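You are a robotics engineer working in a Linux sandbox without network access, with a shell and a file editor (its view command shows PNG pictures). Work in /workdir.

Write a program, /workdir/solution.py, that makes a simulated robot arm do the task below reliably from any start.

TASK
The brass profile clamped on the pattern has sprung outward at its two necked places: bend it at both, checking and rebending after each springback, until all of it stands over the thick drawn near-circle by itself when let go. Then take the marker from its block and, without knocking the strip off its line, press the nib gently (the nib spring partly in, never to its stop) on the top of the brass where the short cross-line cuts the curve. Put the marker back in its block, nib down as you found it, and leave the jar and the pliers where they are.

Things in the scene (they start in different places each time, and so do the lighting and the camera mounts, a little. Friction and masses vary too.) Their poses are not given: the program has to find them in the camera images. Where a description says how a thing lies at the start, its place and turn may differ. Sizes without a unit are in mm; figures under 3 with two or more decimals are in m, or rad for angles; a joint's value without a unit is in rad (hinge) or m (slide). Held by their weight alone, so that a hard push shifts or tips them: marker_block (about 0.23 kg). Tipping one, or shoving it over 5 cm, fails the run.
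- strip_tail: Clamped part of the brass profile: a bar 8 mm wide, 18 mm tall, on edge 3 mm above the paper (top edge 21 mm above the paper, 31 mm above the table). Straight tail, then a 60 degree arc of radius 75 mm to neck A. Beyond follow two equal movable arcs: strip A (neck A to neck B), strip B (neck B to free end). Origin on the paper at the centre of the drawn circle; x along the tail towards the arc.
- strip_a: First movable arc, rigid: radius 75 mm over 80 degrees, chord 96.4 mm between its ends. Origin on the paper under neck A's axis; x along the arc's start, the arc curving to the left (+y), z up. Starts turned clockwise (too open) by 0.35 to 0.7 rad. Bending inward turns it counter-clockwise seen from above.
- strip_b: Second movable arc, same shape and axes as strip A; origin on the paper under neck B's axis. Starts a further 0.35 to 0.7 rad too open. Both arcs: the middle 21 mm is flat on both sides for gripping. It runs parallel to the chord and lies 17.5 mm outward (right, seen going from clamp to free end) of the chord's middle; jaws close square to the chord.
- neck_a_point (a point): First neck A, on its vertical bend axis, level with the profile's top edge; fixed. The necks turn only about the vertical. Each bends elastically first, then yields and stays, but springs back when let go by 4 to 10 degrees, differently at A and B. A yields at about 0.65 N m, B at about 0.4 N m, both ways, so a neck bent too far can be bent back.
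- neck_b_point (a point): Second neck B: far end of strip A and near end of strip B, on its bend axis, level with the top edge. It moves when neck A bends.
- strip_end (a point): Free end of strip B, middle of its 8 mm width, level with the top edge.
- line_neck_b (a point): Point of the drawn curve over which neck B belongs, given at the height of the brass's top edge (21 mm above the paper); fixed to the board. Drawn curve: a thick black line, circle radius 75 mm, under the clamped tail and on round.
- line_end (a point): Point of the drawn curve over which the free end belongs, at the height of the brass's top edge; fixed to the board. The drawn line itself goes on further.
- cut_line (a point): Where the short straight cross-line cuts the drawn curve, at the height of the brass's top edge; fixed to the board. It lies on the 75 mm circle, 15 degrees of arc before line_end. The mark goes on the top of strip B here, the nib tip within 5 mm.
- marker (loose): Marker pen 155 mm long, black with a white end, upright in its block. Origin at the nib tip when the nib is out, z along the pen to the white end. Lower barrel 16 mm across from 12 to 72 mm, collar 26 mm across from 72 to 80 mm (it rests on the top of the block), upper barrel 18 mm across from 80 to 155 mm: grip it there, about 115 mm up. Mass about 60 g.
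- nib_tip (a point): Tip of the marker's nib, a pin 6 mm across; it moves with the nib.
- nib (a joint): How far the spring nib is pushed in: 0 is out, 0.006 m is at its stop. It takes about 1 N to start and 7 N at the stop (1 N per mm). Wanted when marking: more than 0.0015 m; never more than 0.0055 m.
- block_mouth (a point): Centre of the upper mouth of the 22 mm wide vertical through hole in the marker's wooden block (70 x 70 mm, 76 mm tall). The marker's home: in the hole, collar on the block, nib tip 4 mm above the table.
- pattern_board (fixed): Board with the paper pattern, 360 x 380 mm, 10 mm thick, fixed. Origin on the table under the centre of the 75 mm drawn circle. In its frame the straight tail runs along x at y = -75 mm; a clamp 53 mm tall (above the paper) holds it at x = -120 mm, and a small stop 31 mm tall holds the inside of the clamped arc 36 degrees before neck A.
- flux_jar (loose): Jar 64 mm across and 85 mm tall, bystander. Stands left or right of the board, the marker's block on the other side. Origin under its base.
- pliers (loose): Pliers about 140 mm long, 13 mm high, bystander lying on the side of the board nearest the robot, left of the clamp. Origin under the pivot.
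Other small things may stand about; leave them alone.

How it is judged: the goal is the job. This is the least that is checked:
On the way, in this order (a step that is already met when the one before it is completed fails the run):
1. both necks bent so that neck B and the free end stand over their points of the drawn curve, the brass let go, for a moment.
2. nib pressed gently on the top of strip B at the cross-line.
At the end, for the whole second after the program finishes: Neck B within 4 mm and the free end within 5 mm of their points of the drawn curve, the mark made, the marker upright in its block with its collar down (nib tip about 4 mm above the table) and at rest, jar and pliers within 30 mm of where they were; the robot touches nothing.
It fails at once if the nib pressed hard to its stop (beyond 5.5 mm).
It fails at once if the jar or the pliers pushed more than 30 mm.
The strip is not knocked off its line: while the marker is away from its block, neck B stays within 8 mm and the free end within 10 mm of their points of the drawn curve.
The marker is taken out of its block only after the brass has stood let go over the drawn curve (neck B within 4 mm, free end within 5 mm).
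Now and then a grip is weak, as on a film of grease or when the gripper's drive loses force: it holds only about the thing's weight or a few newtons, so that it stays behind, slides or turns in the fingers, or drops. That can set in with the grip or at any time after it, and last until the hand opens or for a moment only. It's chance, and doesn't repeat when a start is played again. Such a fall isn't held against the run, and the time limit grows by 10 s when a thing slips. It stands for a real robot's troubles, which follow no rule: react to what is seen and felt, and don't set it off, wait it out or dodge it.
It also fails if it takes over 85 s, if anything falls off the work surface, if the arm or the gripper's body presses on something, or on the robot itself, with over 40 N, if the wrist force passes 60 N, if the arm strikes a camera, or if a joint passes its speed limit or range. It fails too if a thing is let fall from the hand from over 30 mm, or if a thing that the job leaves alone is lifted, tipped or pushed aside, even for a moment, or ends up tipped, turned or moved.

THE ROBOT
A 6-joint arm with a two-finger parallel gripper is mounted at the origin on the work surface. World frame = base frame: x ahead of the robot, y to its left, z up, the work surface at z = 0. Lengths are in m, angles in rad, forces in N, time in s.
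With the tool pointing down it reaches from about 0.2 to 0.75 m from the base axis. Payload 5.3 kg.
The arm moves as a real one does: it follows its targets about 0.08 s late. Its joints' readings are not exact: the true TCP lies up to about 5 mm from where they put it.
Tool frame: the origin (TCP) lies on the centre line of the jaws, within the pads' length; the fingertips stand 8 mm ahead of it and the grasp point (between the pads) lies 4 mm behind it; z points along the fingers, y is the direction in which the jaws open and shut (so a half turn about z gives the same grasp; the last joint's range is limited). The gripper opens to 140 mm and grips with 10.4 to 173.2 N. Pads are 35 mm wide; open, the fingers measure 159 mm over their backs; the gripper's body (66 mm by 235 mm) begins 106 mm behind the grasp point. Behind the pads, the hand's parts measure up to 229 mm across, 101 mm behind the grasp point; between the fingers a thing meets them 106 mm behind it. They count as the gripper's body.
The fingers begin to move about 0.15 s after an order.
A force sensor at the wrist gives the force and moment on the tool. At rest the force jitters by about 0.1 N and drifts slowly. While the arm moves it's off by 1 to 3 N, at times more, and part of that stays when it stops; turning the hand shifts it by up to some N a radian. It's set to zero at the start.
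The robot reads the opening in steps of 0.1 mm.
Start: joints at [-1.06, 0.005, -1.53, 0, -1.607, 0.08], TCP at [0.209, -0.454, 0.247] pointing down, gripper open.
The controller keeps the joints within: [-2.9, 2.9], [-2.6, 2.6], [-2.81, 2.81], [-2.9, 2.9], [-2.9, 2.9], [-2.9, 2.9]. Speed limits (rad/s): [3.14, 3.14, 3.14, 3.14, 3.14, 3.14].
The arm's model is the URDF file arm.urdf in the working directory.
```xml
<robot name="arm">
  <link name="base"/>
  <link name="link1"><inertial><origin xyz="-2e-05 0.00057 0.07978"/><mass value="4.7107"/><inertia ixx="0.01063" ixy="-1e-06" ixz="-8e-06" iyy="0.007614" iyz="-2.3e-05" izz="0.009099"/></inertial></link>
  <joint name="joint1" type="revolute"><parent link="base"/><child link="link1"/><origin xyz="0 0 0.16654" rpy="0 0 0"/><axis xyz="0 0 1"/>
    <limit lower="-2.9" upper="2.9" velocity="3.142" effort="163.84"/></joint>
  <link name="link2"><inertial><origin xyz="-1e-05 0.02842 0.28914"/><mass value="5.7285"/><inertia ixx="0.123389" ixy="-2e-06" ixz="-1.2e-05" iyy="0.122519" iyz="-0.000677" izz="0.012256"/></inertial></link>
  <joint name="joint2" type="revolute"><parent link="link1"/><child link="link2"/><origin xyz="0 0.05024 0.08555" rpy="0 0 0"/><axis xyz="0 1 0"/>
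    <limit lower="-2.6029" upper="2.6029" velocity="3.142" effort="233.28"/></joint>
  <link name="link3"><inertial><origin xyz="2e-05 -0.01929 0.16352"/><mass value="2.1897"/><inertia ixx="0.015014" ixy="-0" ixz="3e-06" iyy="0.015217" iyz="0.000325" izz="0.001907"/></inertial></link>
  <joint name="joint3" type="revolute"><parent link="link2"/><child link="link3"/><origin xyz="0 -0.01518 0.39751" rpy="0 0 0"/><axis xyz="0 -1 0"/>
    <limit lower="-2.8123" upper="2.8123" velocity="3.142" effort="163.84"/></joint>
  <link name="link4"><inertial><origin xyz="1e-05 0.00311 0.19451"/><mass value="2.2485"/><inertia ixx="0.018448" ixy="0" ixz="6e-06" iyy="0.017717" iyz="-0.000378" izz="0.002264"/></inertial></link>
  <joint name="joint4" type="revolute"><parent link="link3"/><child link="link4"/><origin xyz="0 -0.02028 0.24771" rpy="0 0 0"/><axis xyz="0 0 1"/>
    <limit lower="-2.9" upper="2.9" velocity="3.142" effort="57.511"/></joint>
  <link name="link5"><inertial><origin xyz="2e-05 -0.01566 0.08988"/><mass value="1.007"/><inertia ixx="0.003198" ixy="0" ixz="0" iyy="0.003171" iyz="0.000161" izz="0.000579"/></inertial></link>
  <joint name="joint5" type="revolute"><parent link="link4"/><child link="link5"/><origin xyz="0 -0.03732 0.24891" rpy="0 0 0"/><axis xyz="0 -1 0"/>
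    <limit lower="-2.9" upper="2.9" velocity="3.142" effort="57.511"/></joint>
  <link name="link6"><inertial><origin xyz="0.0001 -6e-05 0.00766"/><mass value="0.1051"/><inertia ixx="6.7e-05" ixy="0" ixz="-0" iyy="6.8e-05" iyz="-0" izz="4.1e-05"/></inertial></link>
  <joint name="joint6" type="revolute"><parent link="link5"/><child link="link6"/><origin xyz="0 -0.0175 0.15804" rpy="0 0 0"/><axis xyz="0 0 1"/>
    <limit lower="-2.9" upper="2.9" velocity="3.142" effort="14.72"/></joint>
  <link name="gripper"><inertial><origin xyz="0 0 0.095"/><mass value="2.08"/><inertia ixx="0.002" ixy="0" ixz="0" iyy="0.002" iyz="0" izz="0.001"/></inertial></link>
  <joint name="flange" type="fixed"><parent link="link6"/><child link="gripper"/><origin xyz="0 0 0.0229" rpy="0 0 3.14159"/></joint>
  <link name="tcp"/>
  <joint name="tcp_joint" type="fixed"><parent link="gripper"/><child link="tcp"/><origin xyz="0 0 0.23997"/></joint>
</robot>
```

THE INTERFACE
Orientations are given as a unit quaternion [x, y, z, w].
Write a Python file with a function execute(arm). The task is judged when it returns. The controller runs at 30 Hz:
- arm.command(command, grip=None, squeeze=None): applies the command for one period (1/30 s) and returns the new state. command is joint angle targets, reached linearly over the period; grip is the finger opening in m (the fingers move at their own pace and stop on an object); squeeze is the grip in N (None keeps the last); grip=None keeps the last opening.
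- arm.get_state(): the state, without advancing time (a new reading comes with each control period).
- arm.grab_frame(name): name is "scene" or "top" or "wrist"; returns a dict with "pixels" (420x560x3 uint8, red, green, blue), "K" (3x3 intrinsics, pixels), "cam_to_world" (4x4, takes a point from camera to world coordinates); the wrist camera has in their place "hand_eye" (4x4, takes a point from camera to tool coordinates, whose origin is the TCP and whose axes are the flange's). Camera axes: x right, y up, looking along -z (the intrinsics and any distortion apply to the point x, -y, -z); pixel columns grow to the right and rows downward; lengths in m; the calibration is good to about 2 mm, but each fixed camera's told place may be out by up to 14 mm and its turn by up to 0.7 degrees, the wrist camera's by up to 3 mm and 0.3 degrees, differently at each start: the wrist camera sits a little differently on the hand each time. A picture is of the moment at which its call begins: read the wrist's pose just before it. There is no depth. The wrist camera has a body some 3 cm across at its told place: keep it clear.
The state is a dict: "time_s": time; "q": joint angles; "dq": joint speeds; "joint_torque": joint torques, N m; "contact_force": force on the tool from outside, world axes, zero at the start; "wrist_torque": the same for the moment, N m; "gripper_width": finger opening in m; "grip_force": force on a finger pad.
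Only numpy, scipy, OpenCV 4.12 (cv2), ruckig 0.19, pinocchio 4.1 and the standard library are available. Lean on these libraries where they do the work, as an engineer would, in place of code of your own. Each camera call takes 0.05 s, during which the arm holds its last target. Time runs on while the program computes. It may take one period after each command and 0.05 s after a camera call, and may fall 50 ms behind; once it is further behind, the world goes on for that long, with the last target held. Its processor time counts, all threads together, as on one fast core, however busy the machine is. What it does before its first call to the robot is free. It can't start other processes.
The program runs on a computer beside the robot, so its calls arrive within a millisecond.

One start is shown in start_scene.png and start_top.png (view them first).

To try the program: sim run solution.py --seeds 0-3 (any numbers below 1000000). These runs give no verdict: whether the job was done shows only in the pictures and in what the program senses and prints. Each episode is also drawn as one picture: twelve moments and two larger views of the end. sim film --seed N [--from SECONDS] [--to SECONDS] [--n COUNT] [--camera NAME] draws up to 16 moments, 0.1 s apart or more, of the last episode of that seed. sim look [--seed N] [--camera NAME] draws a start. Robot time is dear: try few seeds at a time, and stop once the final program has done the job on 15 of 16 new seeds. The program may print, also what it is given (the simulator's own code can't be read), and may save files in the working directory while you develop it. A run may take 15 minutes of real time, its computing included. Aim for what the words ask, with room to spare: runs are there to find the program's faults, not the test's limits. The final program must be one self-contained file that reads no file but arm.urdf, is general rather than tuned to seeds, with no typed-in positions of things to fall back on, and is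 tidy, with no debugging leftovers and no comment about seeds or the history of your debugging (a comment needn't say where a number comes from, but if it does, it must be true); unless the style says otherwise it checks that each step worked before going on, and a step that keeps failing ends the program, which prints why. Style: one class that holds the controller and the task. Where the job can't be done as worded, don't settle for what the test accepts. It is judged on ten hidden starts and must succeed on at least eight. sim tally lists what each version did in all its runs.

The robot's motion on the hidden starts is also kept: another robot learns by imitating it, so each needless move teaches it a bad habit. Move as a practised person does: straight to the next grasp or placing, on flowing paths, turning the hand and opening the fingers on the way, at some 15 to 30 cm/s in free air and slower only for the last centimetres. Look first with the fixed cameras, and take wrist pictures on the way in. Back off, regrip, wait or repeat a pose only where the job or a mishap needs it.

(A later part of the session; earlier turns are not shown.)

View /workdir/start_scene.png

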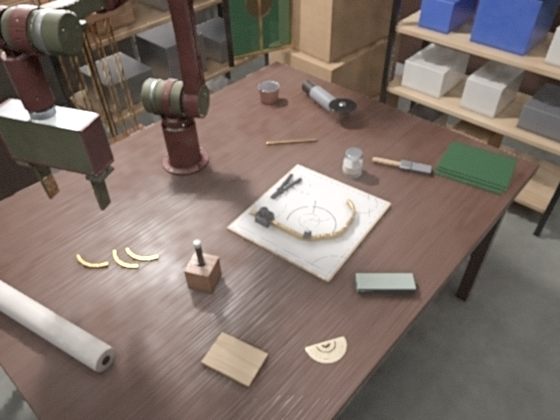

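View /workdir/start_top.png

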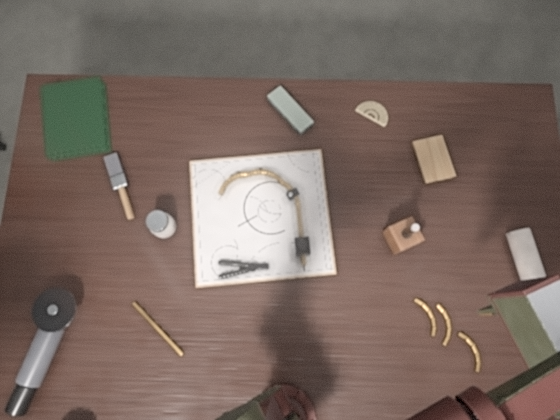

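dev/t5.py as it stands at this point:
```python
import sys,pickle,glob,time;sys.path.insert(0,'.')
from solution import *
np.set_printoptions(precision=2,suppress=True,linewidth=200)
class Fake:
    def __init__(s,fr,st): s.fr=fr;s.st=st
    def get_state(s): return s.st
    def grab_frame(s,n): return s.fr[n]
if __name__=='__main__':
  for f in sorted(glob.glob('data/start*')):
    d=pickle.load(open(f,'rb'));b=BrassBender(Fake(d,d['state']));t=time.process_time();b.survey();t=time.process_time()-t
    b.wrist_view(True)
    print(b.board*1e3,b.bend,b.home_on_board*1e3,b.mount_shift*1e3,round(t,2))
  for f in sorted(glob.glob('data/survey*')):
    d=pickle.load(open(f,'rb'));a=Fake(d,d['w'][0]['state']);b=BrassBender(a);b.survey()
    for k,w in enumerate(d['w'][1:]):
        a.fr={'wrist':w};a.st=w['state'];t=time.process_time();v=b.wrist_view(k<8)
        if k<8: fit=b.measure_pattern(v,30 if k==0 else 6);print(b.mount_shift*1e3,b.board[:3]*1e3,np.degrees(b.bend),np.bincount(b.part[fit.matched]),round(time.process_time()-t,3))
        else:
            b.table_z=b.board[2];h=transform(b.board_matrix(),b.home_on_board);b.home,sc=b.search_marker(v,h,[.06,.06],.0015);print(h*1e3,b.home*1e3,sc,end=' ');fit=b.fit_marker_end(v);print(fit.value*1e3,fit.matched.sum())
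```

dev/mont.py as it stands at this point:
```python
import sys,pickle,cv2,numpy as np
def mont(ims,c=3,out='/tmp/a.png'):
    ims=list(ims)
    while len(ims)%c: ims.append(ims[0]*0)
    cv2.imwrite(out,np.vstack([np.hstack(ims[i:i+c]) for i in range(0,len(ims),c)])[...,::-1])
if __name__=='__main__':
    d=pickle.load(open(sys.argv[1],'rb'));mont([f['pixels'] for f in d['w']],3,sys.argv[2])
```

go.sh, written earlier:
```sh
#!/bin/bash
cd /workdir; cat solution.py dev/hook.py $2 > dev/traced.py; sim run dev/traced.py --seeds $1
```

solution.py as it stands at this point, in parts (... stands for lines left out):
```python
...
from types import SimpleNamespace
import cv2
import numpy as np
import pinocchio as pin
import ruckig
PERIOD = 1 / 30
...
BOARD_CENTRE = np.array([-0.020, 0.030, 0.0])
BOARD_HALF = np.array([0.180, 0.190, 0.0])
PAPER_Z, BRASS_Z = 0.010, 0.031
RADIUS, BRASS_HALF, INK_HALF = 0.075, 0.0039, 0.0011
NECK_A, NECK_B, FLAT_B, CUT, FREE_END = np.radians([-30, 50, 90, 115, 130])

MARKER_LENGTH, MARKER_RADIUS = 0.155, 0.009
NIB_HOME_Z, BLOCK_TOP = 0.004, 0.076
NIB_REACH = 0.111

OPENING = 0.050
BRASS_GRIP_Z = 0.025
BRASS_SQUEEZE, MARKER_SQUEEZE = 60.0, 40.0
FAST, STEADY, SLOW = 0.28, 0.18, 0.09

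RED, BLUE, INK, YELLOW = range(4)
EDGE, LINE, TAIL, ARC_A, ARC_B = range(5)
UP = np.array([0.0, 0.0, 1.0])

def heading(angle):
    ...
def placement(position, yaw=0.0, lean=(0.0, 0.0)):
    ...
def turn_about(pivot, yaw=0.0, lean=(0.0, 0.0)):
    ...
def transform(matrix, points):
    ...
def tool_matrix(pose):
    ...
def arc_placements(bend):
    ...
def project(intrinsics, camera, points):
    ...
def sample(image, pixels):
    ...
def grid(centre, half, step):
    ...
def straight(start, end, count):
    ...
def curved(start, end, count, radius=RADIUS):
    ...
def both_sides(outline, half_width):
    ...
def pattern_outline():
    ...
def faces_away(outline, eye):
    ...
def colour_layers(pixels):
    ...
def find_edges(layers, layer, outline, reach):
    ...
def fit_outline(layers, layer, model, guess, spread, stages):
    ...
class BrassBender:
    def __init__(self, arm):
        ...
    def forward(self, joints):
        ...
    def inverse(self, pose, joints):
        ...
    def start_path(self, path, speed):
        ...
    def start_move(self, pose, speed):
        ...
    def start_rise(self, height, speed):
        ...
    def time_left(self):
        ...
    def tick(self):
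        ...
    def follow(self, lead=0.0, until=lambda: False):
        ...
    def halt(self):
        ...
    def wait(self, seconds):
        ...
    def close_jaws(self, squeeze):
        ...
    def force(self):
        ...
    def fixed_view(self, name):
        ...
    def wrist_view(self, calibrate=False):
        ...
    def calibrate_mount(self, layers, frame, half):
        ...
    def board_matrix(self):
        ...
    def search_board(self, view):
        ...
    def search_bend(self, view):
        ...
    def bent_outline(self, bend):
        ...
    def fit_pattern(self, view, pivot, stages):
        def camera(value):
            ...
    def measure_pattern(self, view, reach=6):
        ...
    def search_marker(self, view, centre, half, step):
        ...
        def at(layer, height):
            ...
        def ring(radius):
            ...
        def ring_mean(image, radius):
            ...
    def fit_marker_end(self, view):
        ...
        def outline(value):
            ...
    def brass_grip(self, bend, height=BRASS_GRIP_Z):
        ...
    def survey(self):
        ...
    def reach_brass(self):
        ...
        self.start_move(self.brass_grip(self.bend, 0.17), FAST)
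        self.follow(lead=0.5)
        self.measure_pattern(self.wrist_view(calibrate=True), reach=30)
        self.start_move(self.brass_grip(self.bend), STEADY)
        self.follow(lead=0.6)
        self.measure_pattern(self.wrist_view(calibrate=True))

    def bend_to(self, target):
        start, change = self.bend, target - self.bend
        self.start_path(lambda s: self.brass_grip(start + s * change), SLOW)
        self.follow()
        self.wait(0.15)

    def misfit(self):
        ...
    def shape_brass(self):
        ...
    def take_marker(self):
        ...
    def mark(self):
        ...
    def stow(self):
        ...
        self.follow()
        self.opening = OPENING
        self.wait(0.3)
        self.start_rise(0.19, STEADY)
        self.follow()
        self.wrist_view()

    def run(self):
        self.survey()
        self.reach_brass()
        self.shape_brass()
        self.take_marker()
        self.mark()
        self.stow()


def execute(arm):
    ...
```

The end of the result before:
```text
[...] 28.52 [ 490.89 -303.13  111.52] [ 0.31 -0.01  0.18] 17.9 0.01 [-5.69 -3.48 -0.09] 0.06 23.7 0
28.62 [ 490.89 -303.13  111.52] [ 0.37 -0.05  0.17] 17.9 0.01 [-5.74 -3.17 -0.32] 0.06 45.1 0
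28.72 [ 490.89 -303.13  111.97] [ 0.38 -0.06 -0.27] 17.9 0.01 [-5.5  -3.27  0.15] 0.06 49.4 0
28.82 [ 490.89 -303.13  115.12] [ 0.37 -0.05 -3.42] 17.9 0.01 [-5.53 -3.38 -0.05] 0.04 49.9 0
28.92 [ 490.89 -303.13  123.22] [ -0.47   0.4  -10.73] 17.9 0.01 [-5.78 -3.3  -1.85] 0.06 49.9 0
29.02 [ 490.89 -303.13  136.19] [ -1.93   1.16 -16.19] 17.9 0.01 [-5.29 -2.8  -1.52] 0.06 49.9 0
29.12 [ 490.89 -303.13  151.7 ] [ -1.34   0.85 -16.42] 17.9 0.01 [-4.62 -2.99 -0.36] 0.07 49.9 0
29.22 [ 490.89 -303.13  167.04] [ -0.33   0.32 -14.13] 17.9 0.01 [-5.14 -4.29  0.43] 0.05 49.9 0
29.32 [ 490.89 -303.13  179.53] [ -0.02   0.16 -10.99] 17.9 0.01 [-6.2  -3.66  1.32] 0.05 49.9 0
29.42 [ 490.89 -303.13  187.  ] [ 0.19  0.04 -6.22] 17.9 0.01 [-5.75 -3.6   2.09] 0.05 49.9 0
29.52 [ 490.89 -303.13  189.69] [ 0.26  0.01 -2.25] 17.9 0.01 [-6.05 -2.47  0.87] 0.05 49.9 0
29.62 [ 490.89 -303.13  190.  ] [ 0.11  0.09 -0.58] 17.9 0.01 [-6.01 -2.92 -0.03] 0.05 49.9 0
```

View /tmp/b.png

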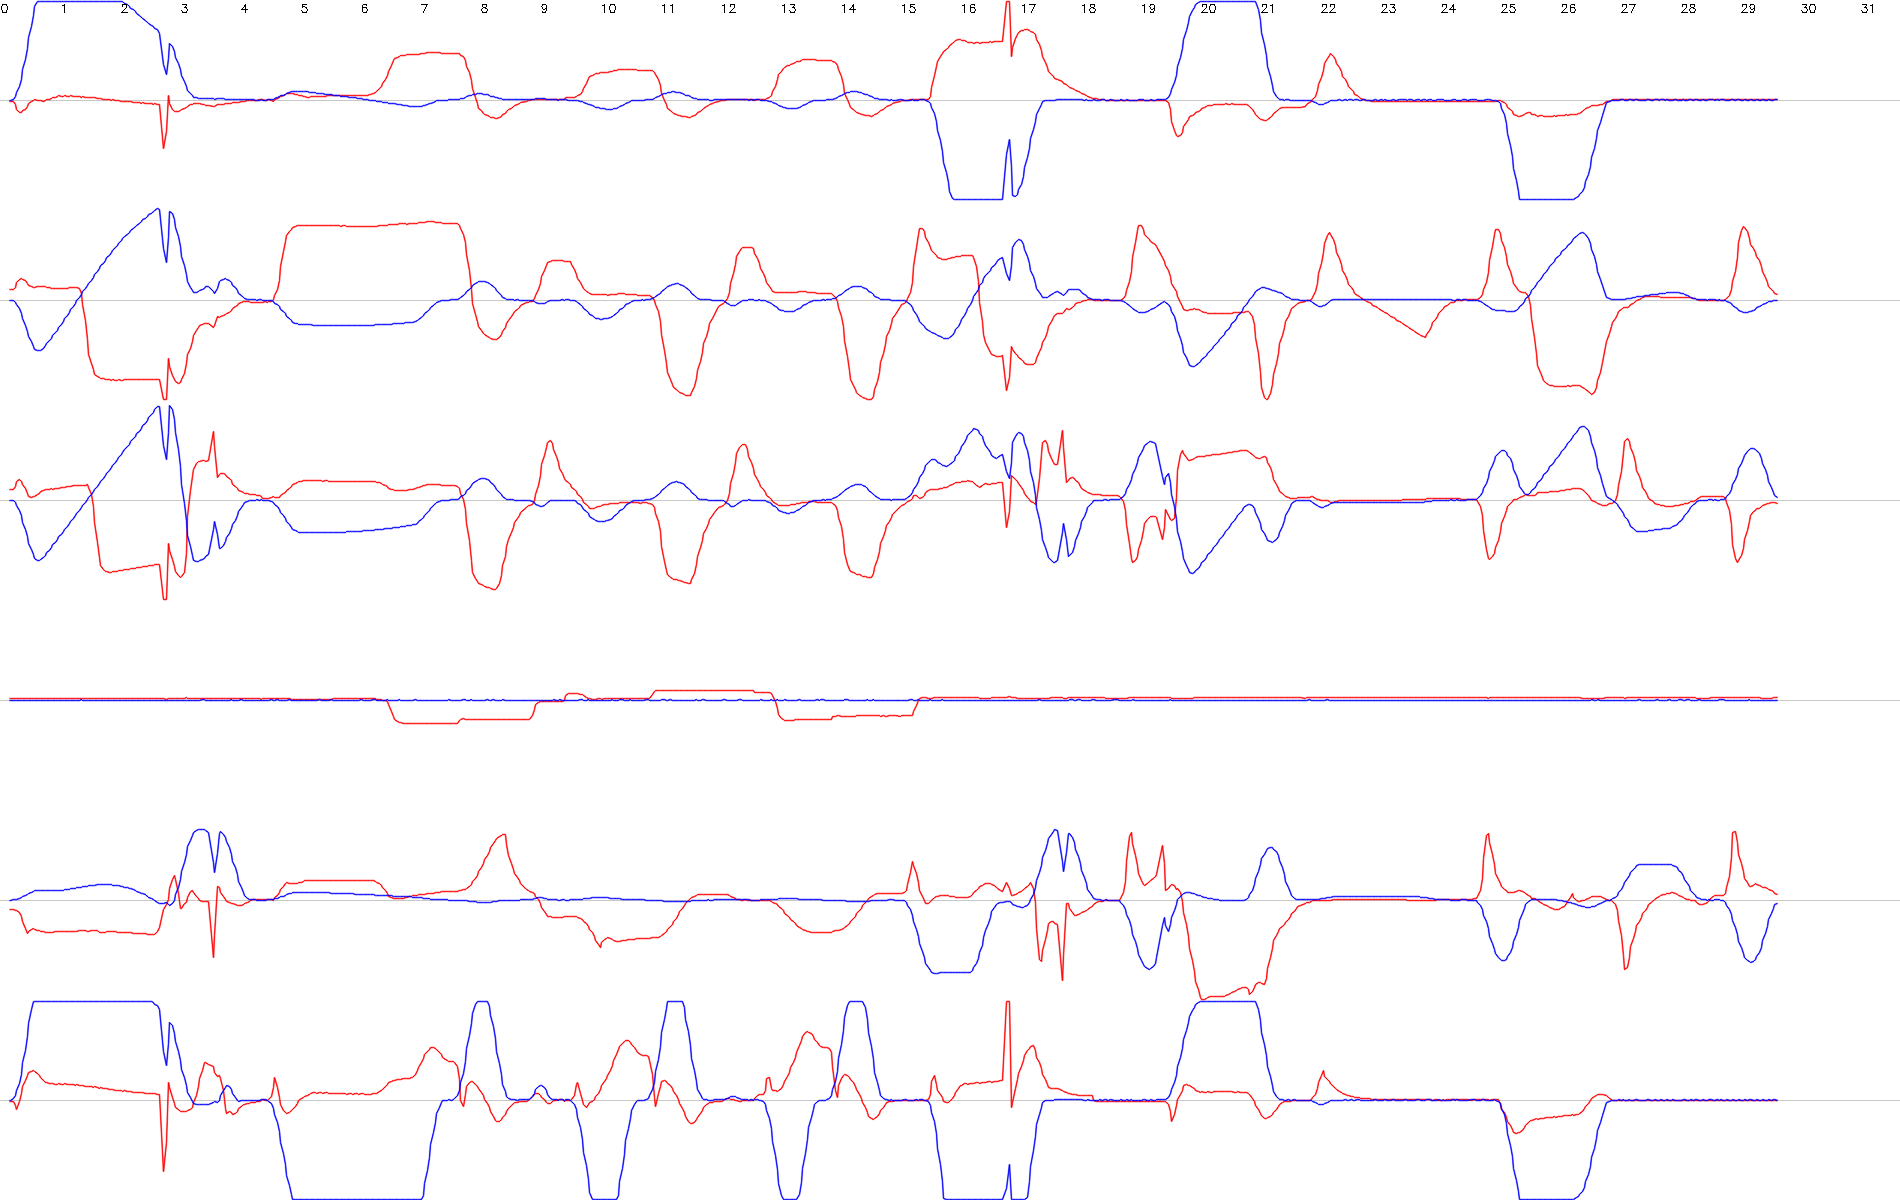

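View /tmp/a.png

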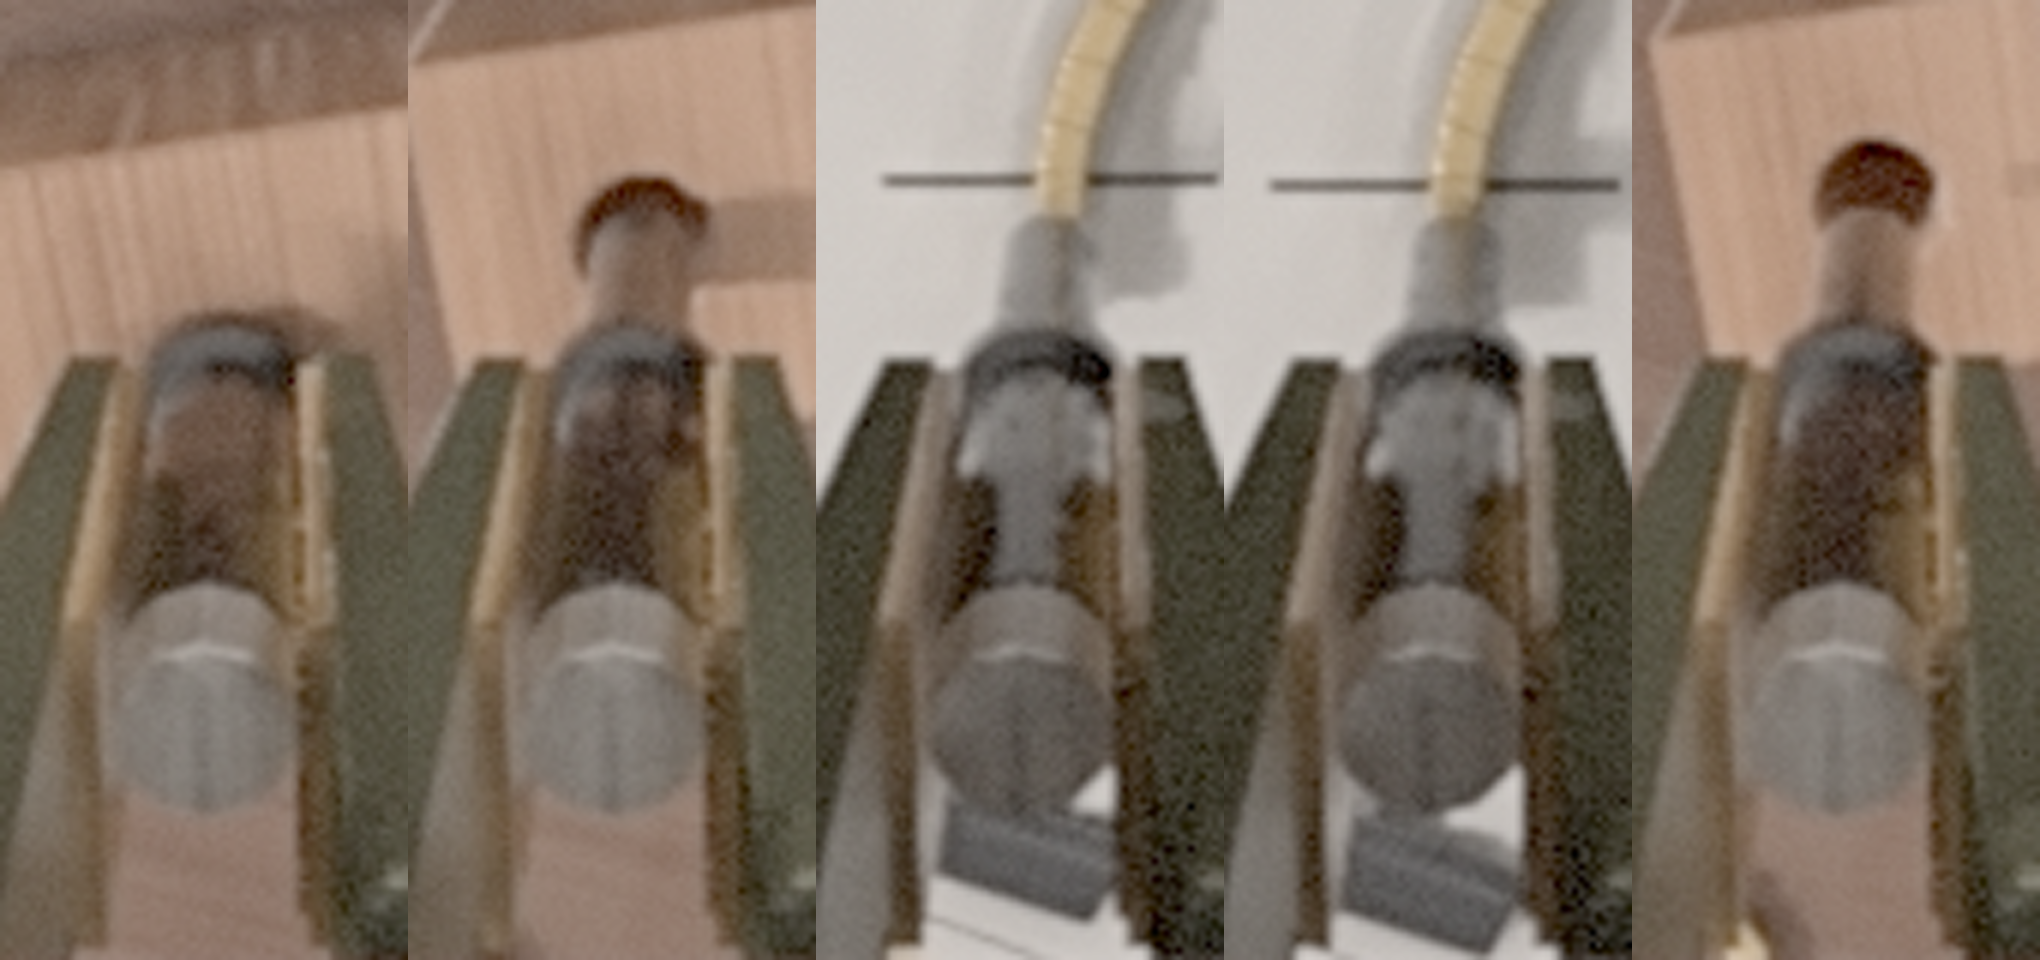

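```bash
cd /workdir; cat > dev/t7.py <<'E'
import sys;sys.path+=['.','dev']
from t5 import *
from mont import mont
def marker_shape():
    rings=[(0.012,0.008,1.3),(0.072,0.013,1.3),(0.080,0.013,1.3),(0.080,0.009,1.3),(0.144,0.009,1.3),(0.155,0.0087,2.95)]
    parts=[curved(-span,span,round(7*span),radius)+height*UP for height,radius,span in rings]
    return np.hstack(parts)
def posed(shape,nib,axis,eye):
    side=np.cross(axis,eye-nib);side/=np.linalg.norm(side,axis=-1,keepdims=True)
    basis=np.stack([np.cross(side,axis),side,axis],-2)
    return nib[:,None]+shape[:,None]@basis
def score(layers,o):
    al=o[1]-o[0];n=al[...,::-1]*[-1,1]/np.linalg.norm(al,axis=-1,keepdims=True)
    st=sum(np.abs(sample(layers[l],o[0]+n)-sample(layers[l],o[0]-n)) for l in(RED,BLUE))
    return np.nan_to_num(np.minimum(st,30),nan=8).mean(-1)
d=pickle.load(open(sys.argv[1],'rb'));a=Fake(None,d['frames'][0]['state']);b=BrassBender(a);b.mount_shift=d['notes'][-1][2]['mount_shift']
ims=[]
for k in map(int,sys.argv[2:]):
    w=d['frames'][k];a.fr={'wrist':w};a.st=w['state'];v=b.wrist_view();t=time.process_time()
    S,A=np.meshgrid(np.arange(-.025,.045,.001),np.radians(np.arange(-15,15.1,.75)));s,an=S.ravel(),A.ravel()
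    down=np.stack([np.sin(an),0*an,np.cos(an)],-1);nib=np.array([0,0,-.012])+down*(.123+s[:,None])
    o=project(v.K,v.mount,posed(marker_shape(),nib,-down,v.mount[:3,3]));sc=score(v.layers,o);i=sc.argmax()
    far=(abs(s-s[i])>.004)|(abs(an-an[i])>.06)
    print(k,s[i]*1e3,np.degrees(an[i]),sc[i],sc[far].max(),np.median(sc),time.process_time()-t)
    ims.append(cv2.applyColorMap(cv2.resize((sc.reshape(S.shape)*12).clip(0,255).astype('u1'),None,fx=6,fy=6,interpolation=0),cv2.COLORMAP_JET)[...,::-1])
    if k in(10,11):
        b.board,b.bend=d['notes'][-1][2]['board'],np.zeros(2);b.measure_pattern(v);print(b.board*1e3,np.degrees(b.bend))
mont(ims,3)
E
python3 dev/t7.py data/run_218811286.pkl 8 9 10 11 12
```

View /tmp/a.png

```text
8 4.000000000000024 6.000000000000001 15.240089 13.630125 9.865902 2.0889376349999997
9 42.00000000000006 3.7499999999999996 16.409103 15.651138 10.352413 0.4436161260000002
10 27.000000000000046 -4.5 16.211182 15.943741 11.55387 0.22820698900000025
[ 498.28   15.26   -3.68 -123.51] [1.5 0.8]
11 2.0816681711721685e-14 -0.7500000000000001 16.000168 15.77532 11.536043 0.19132005800000051
[ 498.16   14.9    -3.66 -123.95] [1.49 0.69]
12 2.0816681711721685e-14 -0.7500000000000001 15.664386 15.159157 10.581592 0.1325328129999992
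```

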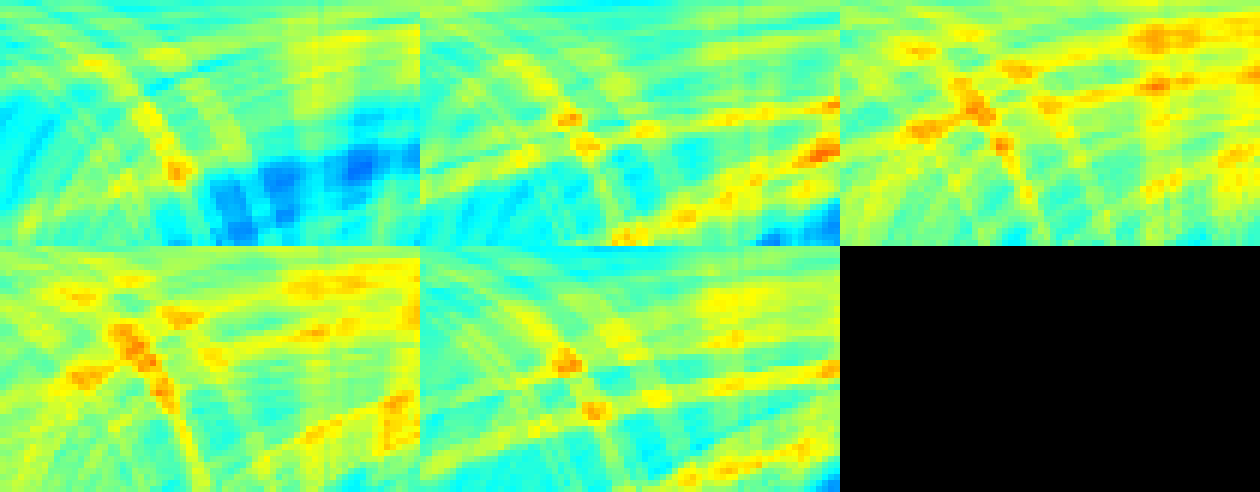

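```bash
cd /workdir; cat > dev/t7.py <<'E'
import sys;sys.path+=['.','dev']
from t5 import *
from mont import mont
RINGS=[(0.012,0.008,0,0),(0.080,0.013,0,-1),(0.080,0.009,0,1),(0.144,0.009,0,1),(0.155,0.0087,np.pi,0)]
def ring_contrast(v,nib,up):
    eye=v.mount[:3,3]
    side=np.cross(up,eye-nib);side/=np.linalg.norm(side,axis=-1,keepdims=True)
    basis=np.stack([np.cross(side,up),side,up,nib])
    ang=np.linspace(-1.1,1.1,9)
    pts=np.array([[(r+e)*heading(ang+m)+h*UP for h,r,m,_ in RINGS] for e in(-.0008,.0008)]).reshape(-1,3)
    P=np.tensordot(np.c_[pts,np.ones(len(pts))],basis,1)
    px=project(v.K,v.mount,P)
    val=np.stack([sample(v.layers[l],px) for l in(RED,BLUE)]).reshape(2,2,len(RINGS),9,-1)
    return np.nan_to_num((val[:,0]-val[:,1])/(val[:,0]+val[:,1]+20)).clip(-.12,.12).mean(2)
def score(c):
    pol=np.array([r[3] for r in RINGS])[:,None]
    return np.where(pol==0,np.abs(c).max(0),(c*pol).mean(0))
if __name__=='__main__':
  d=pickle.load(open(sys.argv[1],'rb'));a=Fake(None,d['frames'][0]['state']);b=BrassBender(a);b.mount_shift=d['notes'][-1][2]['mount_shift']
  ims=[]
  for k in map(int,sys.argv[2:]):
    w=d['frames'][k];a.fr={'wrist':w};a.st=w['state'];v=b.wrist_view();t=time.process_time()
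    S,A=np.meshgrid(np.arange(-.025,.045,.001),np.radians(np.arange(-12,12.1,.75)));s,an=S.ravel(),A.ravel()
    down=np.stack([np.sin(an),0*an,np.cos(an)],-1);nib=np.array([0,0,-.012])+down*(.123+s[:,None])
    c=ring_contrast(v,nib,-down);ps=score(c);sc=ps.sum(0);i=sc.argmax()
    far=(abs(s-s[i])>.004)|(abs(an-an[i])>.06);i0=np.argmin(abs(s)+abs(an))
    print(k,round(s[i]*1e3),np.degrees(an[i]).round(1),np.array([sc[i],sc[i0],sc[far].max(),np.median(sc)])*100,ps[:,i0]*100,time.process_time()-t)
    ims.append(cv2.applyColorMap(cv2.resize((sc.reshape(S.shape)*600).clip(0,255).astype('u1'),None,fx=6,fy=6,interpolation=0),cv2.COLORMAP_JET)[...,::-1])
  mont(ims,3)
E
OPENBLAS_NUM_THREADS=1 python3 dev/t7.py data/run_218811286.pkl 8 9 10 11 12
```

```text
8 22 -11.2 [20.87  7.98 20.3   2.69] [ 0.15  4.53 -4.41  5.33  2.38] 1.290824422
9 2 1.5 [24.85 19.47 24.46  3.47] [11.3   3.12 -3.23  5.33  2.94] 0.2780061360000001
10 -3 -1.5 [27.08 13.49 25.13  2.35] [ 4.36  4.73 -4.47  5.33  3.54] 0.2688476980000001
11 -3 -1.5 [25.54 16.38 24.86  2.7 ] [ 6.66  4.21 -3.81  5.33  4.  ] 0.10176131600000016
12 -5 6.0 [23.71 18.25 23.52  4.93] [ 9.67  3.85 -3.13  5.33  2.52] 0.02000557599999997
```

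```bash
cd /workdir; python3 - <<'E'
s=open('solution.py').read()
a=s.index("    def bend_to(self");b=s.index("    def run(self)")
s=s[:a]+'''    def start_bend(self, start, end, speed):
        self.start_path(lambda s: self.brass_grip(start + s * (end - start)), speed)

    def bend_to(self, target, speed):
        width, rest = self.state["gripper_width"], self.force()
        self.start_bend(self.bend, target, speed)
        slipped = self.follow(until=lambda: self.state["gripper_width"] > width + 0.002
                              or np.linalg.norm(self.force() - rest) > 35)
        self.halt()
        self.wait(0.15)
        self.measure_pattern(self.wrist_view())
        return not slipped and np.abs(self.bend - target).max() < np.radians(4)

    def misfit(self):
        points = RADIUS * heading([NECK_B, FREE_END])
        return np.linalg.norm(transform(arc_placements(self.bend)[1], points) - points, axis=1)

    def grip_brass(self):
        grip = self.brass_grip(self.bend)
        if np.linalg.norm((grip - self.goal) * [1, 1, 0, 0.04, 0]) > 0.016:
            self.start_rise(grip[2] + 0.03, STEADY)
            self.follow(lead=0.1)
            self.start_move(grip + [0, 0, 0.03, 0, 0], STEADY)
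            self.follow(lead=0.1)
        self.start_move(grip, SLOW)
        self.follow(lead=0.15)
        return 0.006 < self.close_jaws(BRASS_SQUEEZE) < 0.012

    def shape_brass(self):
        springback = None
        for _ in range(8):
            free = self.bend
            way = -np.sign(free) * (np.abs(free) > np.radians([0.45, 0.6]))
            if self.grip_brass():
                if springback is None:
                    held = self.bend_to(way * np.radians(5), SLOW)
                else:
                    target = np.where(way, way * springback, free)
                    held = self.bend_to(target - way * np.radians(1.0), SLOW)
                    if held:
                        short = way * np.maximum(way * (target - self.bend), 0)
                        held = self.bend_to(self.bend + short, SLOW)
                loaded = self.bend
                expected = np.radians(7) if springback is None else springback
                self.start_bend(loaded, loaded - way * np.minimum(expected, np.abs(loaded - free)), SLOW)
                self.wait(0.1)
            else:
                held = False
            self.opening = OPENING
            self.wait(0.45)
            self.follow()
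            self.measure_pattern(self.wrist_view())
            if (self.misfit() < [0.0016, 0.0023]).all():
                return
            if held:
                springback = np.where(way, np.clip(way * (loaded - self.bend), *np.radians([3.5, 11])), expected)
                print("spring", np.degrees(springback))
        raise RuntimeError("the brass will not stand over the drawn curve")

    def take_marker(self):
        self.table_z = self.board[2]
        self.home = transform(self.board_matrix(), self.home_on_board)
        self.start_rise(0.21, STEADY)
        self.follow(until=lambda: self.pose[2] > 0.045)
        self.start_move(np.r_[self.home[:2], self.goal[2], self.board[3] + CUT - np.pi / 2, 0.0], FAST)
        self.follow(until=lambda: np.linalg.norm(self.pose[:2] - self.home[:2]) < 0.10)
        self.home, score = self.search_marker(self.wrist_view(), self.home, [0.06, 0.06], 0.0015)
        self.start_move(np.r_[self.home[:2], self.goal[2:]], SLOW)
        self.follow(lead=0.35)
        self.start_rise(self.home[2] + NIB_REACH, STEADY)
        self.follow(until=lambda: self.pose[2] < 0.175)
        self.fit_marker_end(self.wrist_view())
        self.start_move(np.r_[self.home[:2], self.goal[2:]], SLOW)
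        self.follow(lead=0.1)
        self.close_jaws(MARKER_SQUEEZE)
        self.wrist_view()

    def mark(self):
        clear = self.table_z + BLOCK_TOP + NIB_REACH
        self.start_rise(clear + 0.025, STEADY)
        self.follow(until=lambda: self.pose[2] > clear + 0.004)
        spot = transform(self.board_matrix() @ arc_placements(self.bend)[1], RADIUS * heading(CUT) + BRASS_Z * UP)
        self.start_move(np.r_[spot[:2], self.goal[2:]], FAST)
        self.follow(lead=0.45)
        self.wrist_view()
        self.start_rise(spot[2] + NIB_REACH + 0.007, STEADY)
        self.follow()
        self.measure_pattern(self.wrist_view())
        spot = transform(self.board_matrix() @ arc_placements(self.bend)[1], RADIUS * heading(CUT) + BRASS_Z * UP)
        self.start_move(np.r_[spot[:2], self.goal[2:]], SLOW)
        readings = []
        while self.pose[2] > spot[2] + NIB_REACH + 0.003:
            self.goal[2] -= 0.015 * PERIOD
            self.tick()
            readings.append(self.force()[2])
        rest, loads = np.median(readings), []
        while self.pose[2] > spot[2] + NIB_REACH - 0.014:
            loads.append(self.force()[2] - rest)
            load = np.mean(loads[-3:])
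            if load > 3.9:
                break
            self.goal[2] -= np.clip(0.005 * (4.3 - load), 0.004, 0.015) * PERIOD
            self.tick()
        self.wait(0.25)
        print("press", rest, self.force()[2] - rest, (self.pose[2] - spot[2] - NIB_REACH) * 1e3)
        self.measure_pattern(self.wrist_view())

    def stow(self):
        clear = self.table_z + BLOCK_TOP + NIB_REACH
        self.start_rise(clear + 0.025, STEADY)
        self.follow(until=lambda: self.pose[2] > clear - 0.035)
        self.start_move(np.r_[self.home[:2], self.goal[2:]], FAST)
        self.follow(lead=0.1)
        self.wrist_view()
        self.start_rise(self.home[2] + NIB_REACH + 0.0005, SLOW)
        self.follow()
        self.opening = OPENING
        self.wait(0.2)
        self.start_rise(0.18, STEADY)
        self.follow()
        self.fit_marker_end(self.wrist_view())

'''+s[b:]
s=s.replace("= 60.0, 40.0","= 90.0, 40.0")
open('solution.py','w').write(s)
E
dev/go.sh 1-4
```

```text
seed 1: ran (26.71 s, 0.21 s of it while the program computed)
  peaks (forces smoothed over 0.04 s; joint_speed as a share of its limit): {'wrist_N': 14.69, 'joint_speed': 0.28}
  printed:
    0.00 [0] search_marker (array([ 435.81, -274.88,    3.64]), np.float32(197.75179))
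    2.89 [1] calibrate_mount [ 0.95  1.92 -0.29]
    2.89 [1] measure_pattern (array([490.69,  45.94,  -3.54]), array([18.86]), array([-26.48, -28.58]), array([ 44.16, 114.6 ]), array([54, 95, 14, 20, 23]))
    3.71 [2] calibrate_mount [ 0.94  1.92 -0.16]
    3.71 [2] measure_pattern (array([490.14,  45.81,  -2.96]), array([18.86]), array([-26.39, -28.74]), array([ 44.01, 114.63]), array([ 19, 100,  14,  25,  33]))
    4.62 [2] close_jaws (0.008701, 0.008701, 86.0456642614804, array([ 0.41, -0.09,  0.25]))
    7.19 [3] measure_pattern (array([489.55,  45.89,  -3.48]), array([18.72]), array([4.62, 4.39]), array([ 7.77, 17.93]), array([19, 28,  6, 22,  6]))
    8.21 [4] measure_pattern (array([489.49,  45.47,  -3.17]), array([18.9]), array([-1.46, -2.67]), array([2.46, 7.81]), array([21, 12,  9, 23, 26]))
    spring [6.08 7.06]
    8.89 [4] close_jaws (0.008813999999999999, 0.008813999999999999, 84.59210486710553, array([ 2.8 , -1.66, -1.39]))
    10.03 [5] measure_pattern (array([489.49,  45.78,  -3.41]), array([18.84]), array([4.94, 5.57]), array([ 8.32, 20.44]), array([21, 28,  6, 23,  4]))
    10.78 [6] measure_pattern (array([489.51,  45.61,  -3.32]), array([18.87]), array([5.95, 6.42]), array([10.01, 24.1 ]), array([22, 30,  6, 22,  4]))
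    11.76 [7] measure_pattern (array([489.41,  45.65,  -3.  ]), array([18.83]), array([0.25, 0.52]), array([0.43, 1.43]), array([13, 12,  8, 23, 27]))
    13.61 [8] search_marker (array([ 450.5 , -291.06,    1.  ]), np.float32(150.81102))
    14.39 [9] fit_marker_end (array([ 447.5 , -291.69,    1.  ]), (np.float64(8.848730962454042), np.int64(21)))
    15.34 [9] close_jaws (0.017289, 0.017289, 39.99742403626442, array([-0.01,  5.31,  0.98]))
    18.57 [12] measure_pattern (array([490.26,  45.91,  -3.26]), array([18.9]), array([0.36, 0.6 ]), array([0.61, 1.83]), array([54, 23, 14, 24, 28]))
    press -0.6760965518119914 4.213809646662125 -8.517019444182067
    20.26 [13] measure_pattern (array([490.11,  45.82,  -3.32]), array([18.9]), array([0.  , 1.19]), array([0.  , 2.01]), array([51, 24, 13, 24, 25]))
    25.36 [15] fit_marker_end (array([ 447.2 , -292.29,    1.  ]), (np.float64(8.888159098081967), np.int64(21)))
    data/run_219220220.pkl
seed 2: ran (31.64 s, 0.09 s of it while the program computed)
  peaks (forces smoothed over 0.04 s; joint_speed as a share of its limit): {'wrist_N': 19.47, 'joint_speed': 0.25}
  printed:
    0.00 [0] search_marker (array([ 405.84, -417.65,   19.41]), np.float32(226.138))
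    2.84 [1] calibrate_mount [ 1.82 -0.64 -1.03]
    2.84 [1] measure_pattern (array([571.49,  14.19,  -3.33]), array([-2.88]), array([-32.24, -34.95]), array([ 53.54, 139.73]), array([56, 79, 14, 25, 12]))
    3.66 [2] calibrate_mount [ 1.9  -0.6  -1.82]
    3.66 [2] measure_pattern (array([570.45,  13.21,  -2.43]), array([-2.91]), array([-32.13, -34.92]), array([ 53.37, 139.4 ]), array([ 14, 100,  13,  23,  29]))
    4.58 [2] close_jaws (0.008701, 0.008701, 85.4275575280333, array([ 0.02, -0.64,  0.53]))
    7.51 [3] measure_pattern (array([570.35,  12.88,  -2.38]), array([-2.9]), array([5.13, 3.75]), array([ 8.63, 18.28]), array([19, 21,  6, 22,  5]))
    8.53 [4] measure_pattern (array([570.2 ,  12.72,  -2.48]), array([-2.9]), array([-0.93, -3.44]), array([1.56, 7.82]), array([23, 12,  8, 23, 23]))
    spring [6.06 7.19]
    9.21 [4] close_jaws (0.008813999999999999, 0.008813999999999999, 85.73107407988573, array([ 1.29, -7.23, -0.1 ]))
    10.34 [5] measure_pattern (array([570.28,  12.78,  -2.46]), array([-2.97]), array([7.31, 2.85]), array([12.3 , 22.49]), array([20, 32,  6, 23,  5]))
    11.16 [6] measure_pattern (array([570.25,  12.91,  -2.42]), array([-2.92]), array([7.5 , 8.03]), array([12.61, 30.1 ]), array([20, 34,  5, 23,  5]))
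    12.14 [7] measure_pattern (array([570.1 ,  12.5 ,  -2.44]), array([-2.98]), array([ 1.63, -0.39]), array([2.75, 3.74]), array([21, 12,  7, 23, 25]))
    spring [5.86 8.42]
    12.93 [7] close_jaws (0.008813999999999999, 0.008813999999999999, 86.24932674643787, array([ 0.19,  5.01, -0.68]))
    13.86 [8] measure_pattern (array([570.11,  12.61,  -2.49]), array([-2.93]), array([-3.47, -2.46]), array([ 5.84, 12.51]), array([23,  4,  9, 23,  6]))
    14.61 [9] measure_pattern (array([570.23,  12.51,  -2.54]), array([-2.92]), array([-5.48, -2.81]), array([ 9.21, 18.16]), array([24,  5,  9, 23,  6]))
    15.43 [10] measure_pattern (array([570.19,  12.73,  -2.41]), array([-2.9]), array([-0.01, -0.1 ]), array([0.01, 0.18]), array([21, 10,  8, 23, 26]))
    17.74 [11] search_marker (array([ 401.23, -423.6 ,    1.59]), np.float32(173.72266))
    18.52 [12] fit_marker_end (array([ 397.63, -420.19,    1.59]), (np.float64(8.841243829191379), np.int64(22)))
    19.48 [12] close_jaws (0.017289, 0.017289, 39.995898976922035, array([-0.44,  1.67,  0.87]))
    23.18 [15] measure_pattern (array([571.13,  12.54,  -2.27]), array([-2.9]), array([0.2 , 0.12]), array([0.33, 0.68]), array([54, 25, 14, 24, 28]))
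    press -0.5519232467573518 4.083127872395942 -8.487774721460728
    24.76 [16] measure_pattern (array([571.03,  12.82,  -2.48]), array([-2.93]), array([0.02, 0.93]), array([0.04, 1.61]), array([51, 23, 13, 24, 26]))
    30.29 [18] fit_marker_end (array([ 397.34, -420.57,    1.59]), (np.float64(8.713193731802006), np.int64(22)))
    data/run_219232139.pkl
seed 3: ran (25.35 s, 0.05 s of it while the program computed)
  peaks (forces smoothed over 0.04 s; joint_speed as a share of its limit): {'wrist_N': 53.41, 'joint_speed': 0.21}
  printed:
    0.00 [0] search_marker (array([407.91, 381.2 ,  10.71]), np.float32(222.40991))
    2.47 [1] calibrate_mount [-0.37 -0.16  0.34]
    2.47 [1] measure_pattern (array([477.63,   1.97,  -3.36]), array([3.6]), array([-22.07, -28.92]), array([ 36.91, 103.87]), array([57, 88, 14, 25, 19]))
    3.28 [2] calibrate_mount [-0.35 -0.16  0.27]
    3.28 [2] measure_pattern (array([477.14,   1.39,  -2.41]), array([3.47]), array([-21.85, -28.97]), array([ 36.56, 103.39]), array([ 20, 100,  16,  22,  33]))
    4.20 [2] close_jaws (0.008701, 0.008701, 85.43182158859054, array([-1.09, -2.04,  0.1 ]))
    6.63 [3] measure_pattern (array([476.8 ,   1.4 ,  -2.86]), array([3.45]), array([4.56, 5.28]), array([ 7.68, 19.11]), array([18, 22,  6, 23,  5]))
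    7.65 [4] measure_pattern (array([476.66,   1.06,  -2.71]), array([3.5]), array([-1.42, -2.98]), array([2.39, 8.23]), array([20, 15,  9, 23, 27]))
    spring [5.99 8.26]
    8.30 [4] close_jaws (0.008701, 0.008701, 86.5159859895175, array([-0.4 , -4.3 , -0.49]))
    9.47 [5] measure_pattern (array([476.79,   1.45,  -2.76]), array([3.5]), array([4.71, 7.75]), array([ 7.92, 23.15]), array([19, 24,  6, 23,  6]))
    10.15 [6] measure_pattern (array([476.68,   1.35,  -2.66]), array([3.51]), array([5.74, 8.5 ]), array([ 9.65, 26.65]), array([19, 33,  6, 23,  6]))
    11.17 [7] measure_pattern (array([476.63,   0.94,  -2.66]), array([3.45]), array([-0.02, -0.21]), array([0.03, 0.38]), array([13, 11,  8, 23, 27]))
    12.72 [8] search_marker (array([405.51, 393.32,   1.34]), np.float32(208.65247))
    13.50 [9] fit_marker_end (array([404.65, 392.16,   1.34]), (np.float64(8.955191764603066), np.int64(22)))
    14.45 [9] close_jaws (0.017289, 0.017289, 39.98626045882702, array([-1.65, -0.04, -0.24]))
    17.45 [12] measure_pattern (array([477.48,   1.41,  -3.04]), array([3.58]), array([0.36, 0.11]), array([0.6 , 1.06]), array([54, 25, 14, 24, 28]))
    press -0.724100347223943 4.172403638479088 -8.352165812132926
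    19.13 [13] measure_pattern (array([477.53,   1.18,  -2.93]), array([3.59]), array([0.02, 0.73]), array([0.04, 1.28]), array([50, 25, 13, 24, 26]))
    24.00 [15] fit_marker_end (array([404.15, 392.98,   1.34]), (np.float64(8.934317732183631), np.int64(22)))
    data/run_219225759.pkl
seed 4: ran (28.43 s, 0.23 s of it while the program computed)
  peaks (forces smoothed over 0.04 s; joint_speed as a share of its limit): {'wrist_N': 14.75, 'joint_speed': 0.23}
  printed:
    0.00 [0] search_marker (array([ 453.4 , -396.84,   -1.72]), np.float32(237.50986))
    2.98 [1] calibrate_mount [-0.95 -0.16 -2.48]
    2.98 [1] measure_pattern (array([576.25,  57.64,  -4.38]), array([-2.78]), array([-32.35, -27.81]), array([ 53.71, 128.19]), array([55, 68, 14, 27, 18]))
    3.87 [2] calibrate_mount [-0.88 -0.18 -2.69]
    3.87 [2] measure_pattern (array([575.58,  56.57,  -2.87]), array([-2.8]), array([-32.38, -27.67]), array([ 53.76, 128.03]), array([ 20, 100,  12,  24,  32]))
    4.78 [2] close_jaws (0.008701, 0.008701, 86.01470756959998, array([-1.2 , -2.53,  0.17]))
    7.52 [3] measure_pattern (array([575.11,  56.75,  -3.78]), array([-2.92]), array([4.91, 4.21]), array([ 8.26, 18.39]), array([18, 27,  6, 22,  6]))
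    8.53 [4] measure_pattern (array([575.18,  56.6 ,  -3.71]), array([-2.78]), array([-0.8 , -3.36]), array([1.35, 7.39]), array([20,  7,  8, 21, 24]))
    spring [5.71 7.57]
    9.25 [4] close_jaws (0.008813999999999999, 0.008813999999999999, 86.0057283192873, array([2.63, 0.57, 1.47]))
    10.38 [5] measure_pattern (array([575.09,  56.67,  -3.65]), array([-2.9]), array([6.22, 4.01]), array([10.45, 21.32]), array([18, 30,  6, 22,  6]))
    11.17 [6] measure_pattern (array([575.09,  56.68,  -3.87]), array([-2.86]), array([6.37, 7.53]), array([10.72, 26.72]), array([20, 29,  5, 22,  6]))
    12.15 [7] measure_pattern (array([574.97,  56.63,  -3.57]), array([-2.92]), array([0.54, 0.01]), array([0.91, 1.41]), array([19, 11,  7, 23, 25]))
    14.47 [8] search_marker (array([ 466.55, -400.1 ,    0.43]), np.float32(241.74106))
    15.25 [9] fit_marker_end (array([ 468.62, -397.63,    0.43]), (np.float64(8.763853550337258), np.int64(22)))
    16.20 [9] close_jaws (0.017289, 0.017289, 39.99769628047943, array([ 2.78, -0.9 ,  0.84]))
    19.93 [12] measure_pattern (array([575.95,  56.69,  -3.81]), array([-2.78]), array([ 0.68, -0.2 ]), array([1.15, 1.52]), array([53, 24, 13, 24, 26]))
    press -0.22492312260836145 4.097988437746387 -8.322953844230096
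    21.48 [13] measure_pattern (array([575.96,  56.94,  -3.88]), array([-2.8]), array([0.46, 0.37]), array([0.77, 1.7 ]), array([50, 27, 12, 24, 22]))
    27.08 [15] fit_marker_end (array([ 469.04, -397.18,    0.43]), (np.float64(8.858318519562339), np.int64(22)))
    data/run_219221506.pkl
seed 1 drawn, picture: /workdir/pics/film_29_1.png
seed 2 drawn, picture: /workdir/pics/film_29_2.png
seed 3 drawn, picture: /workdir/pics/film_29_3.png
seed 4 drawn, picture: /workdir/pics/film_29_4.png
4 run
```

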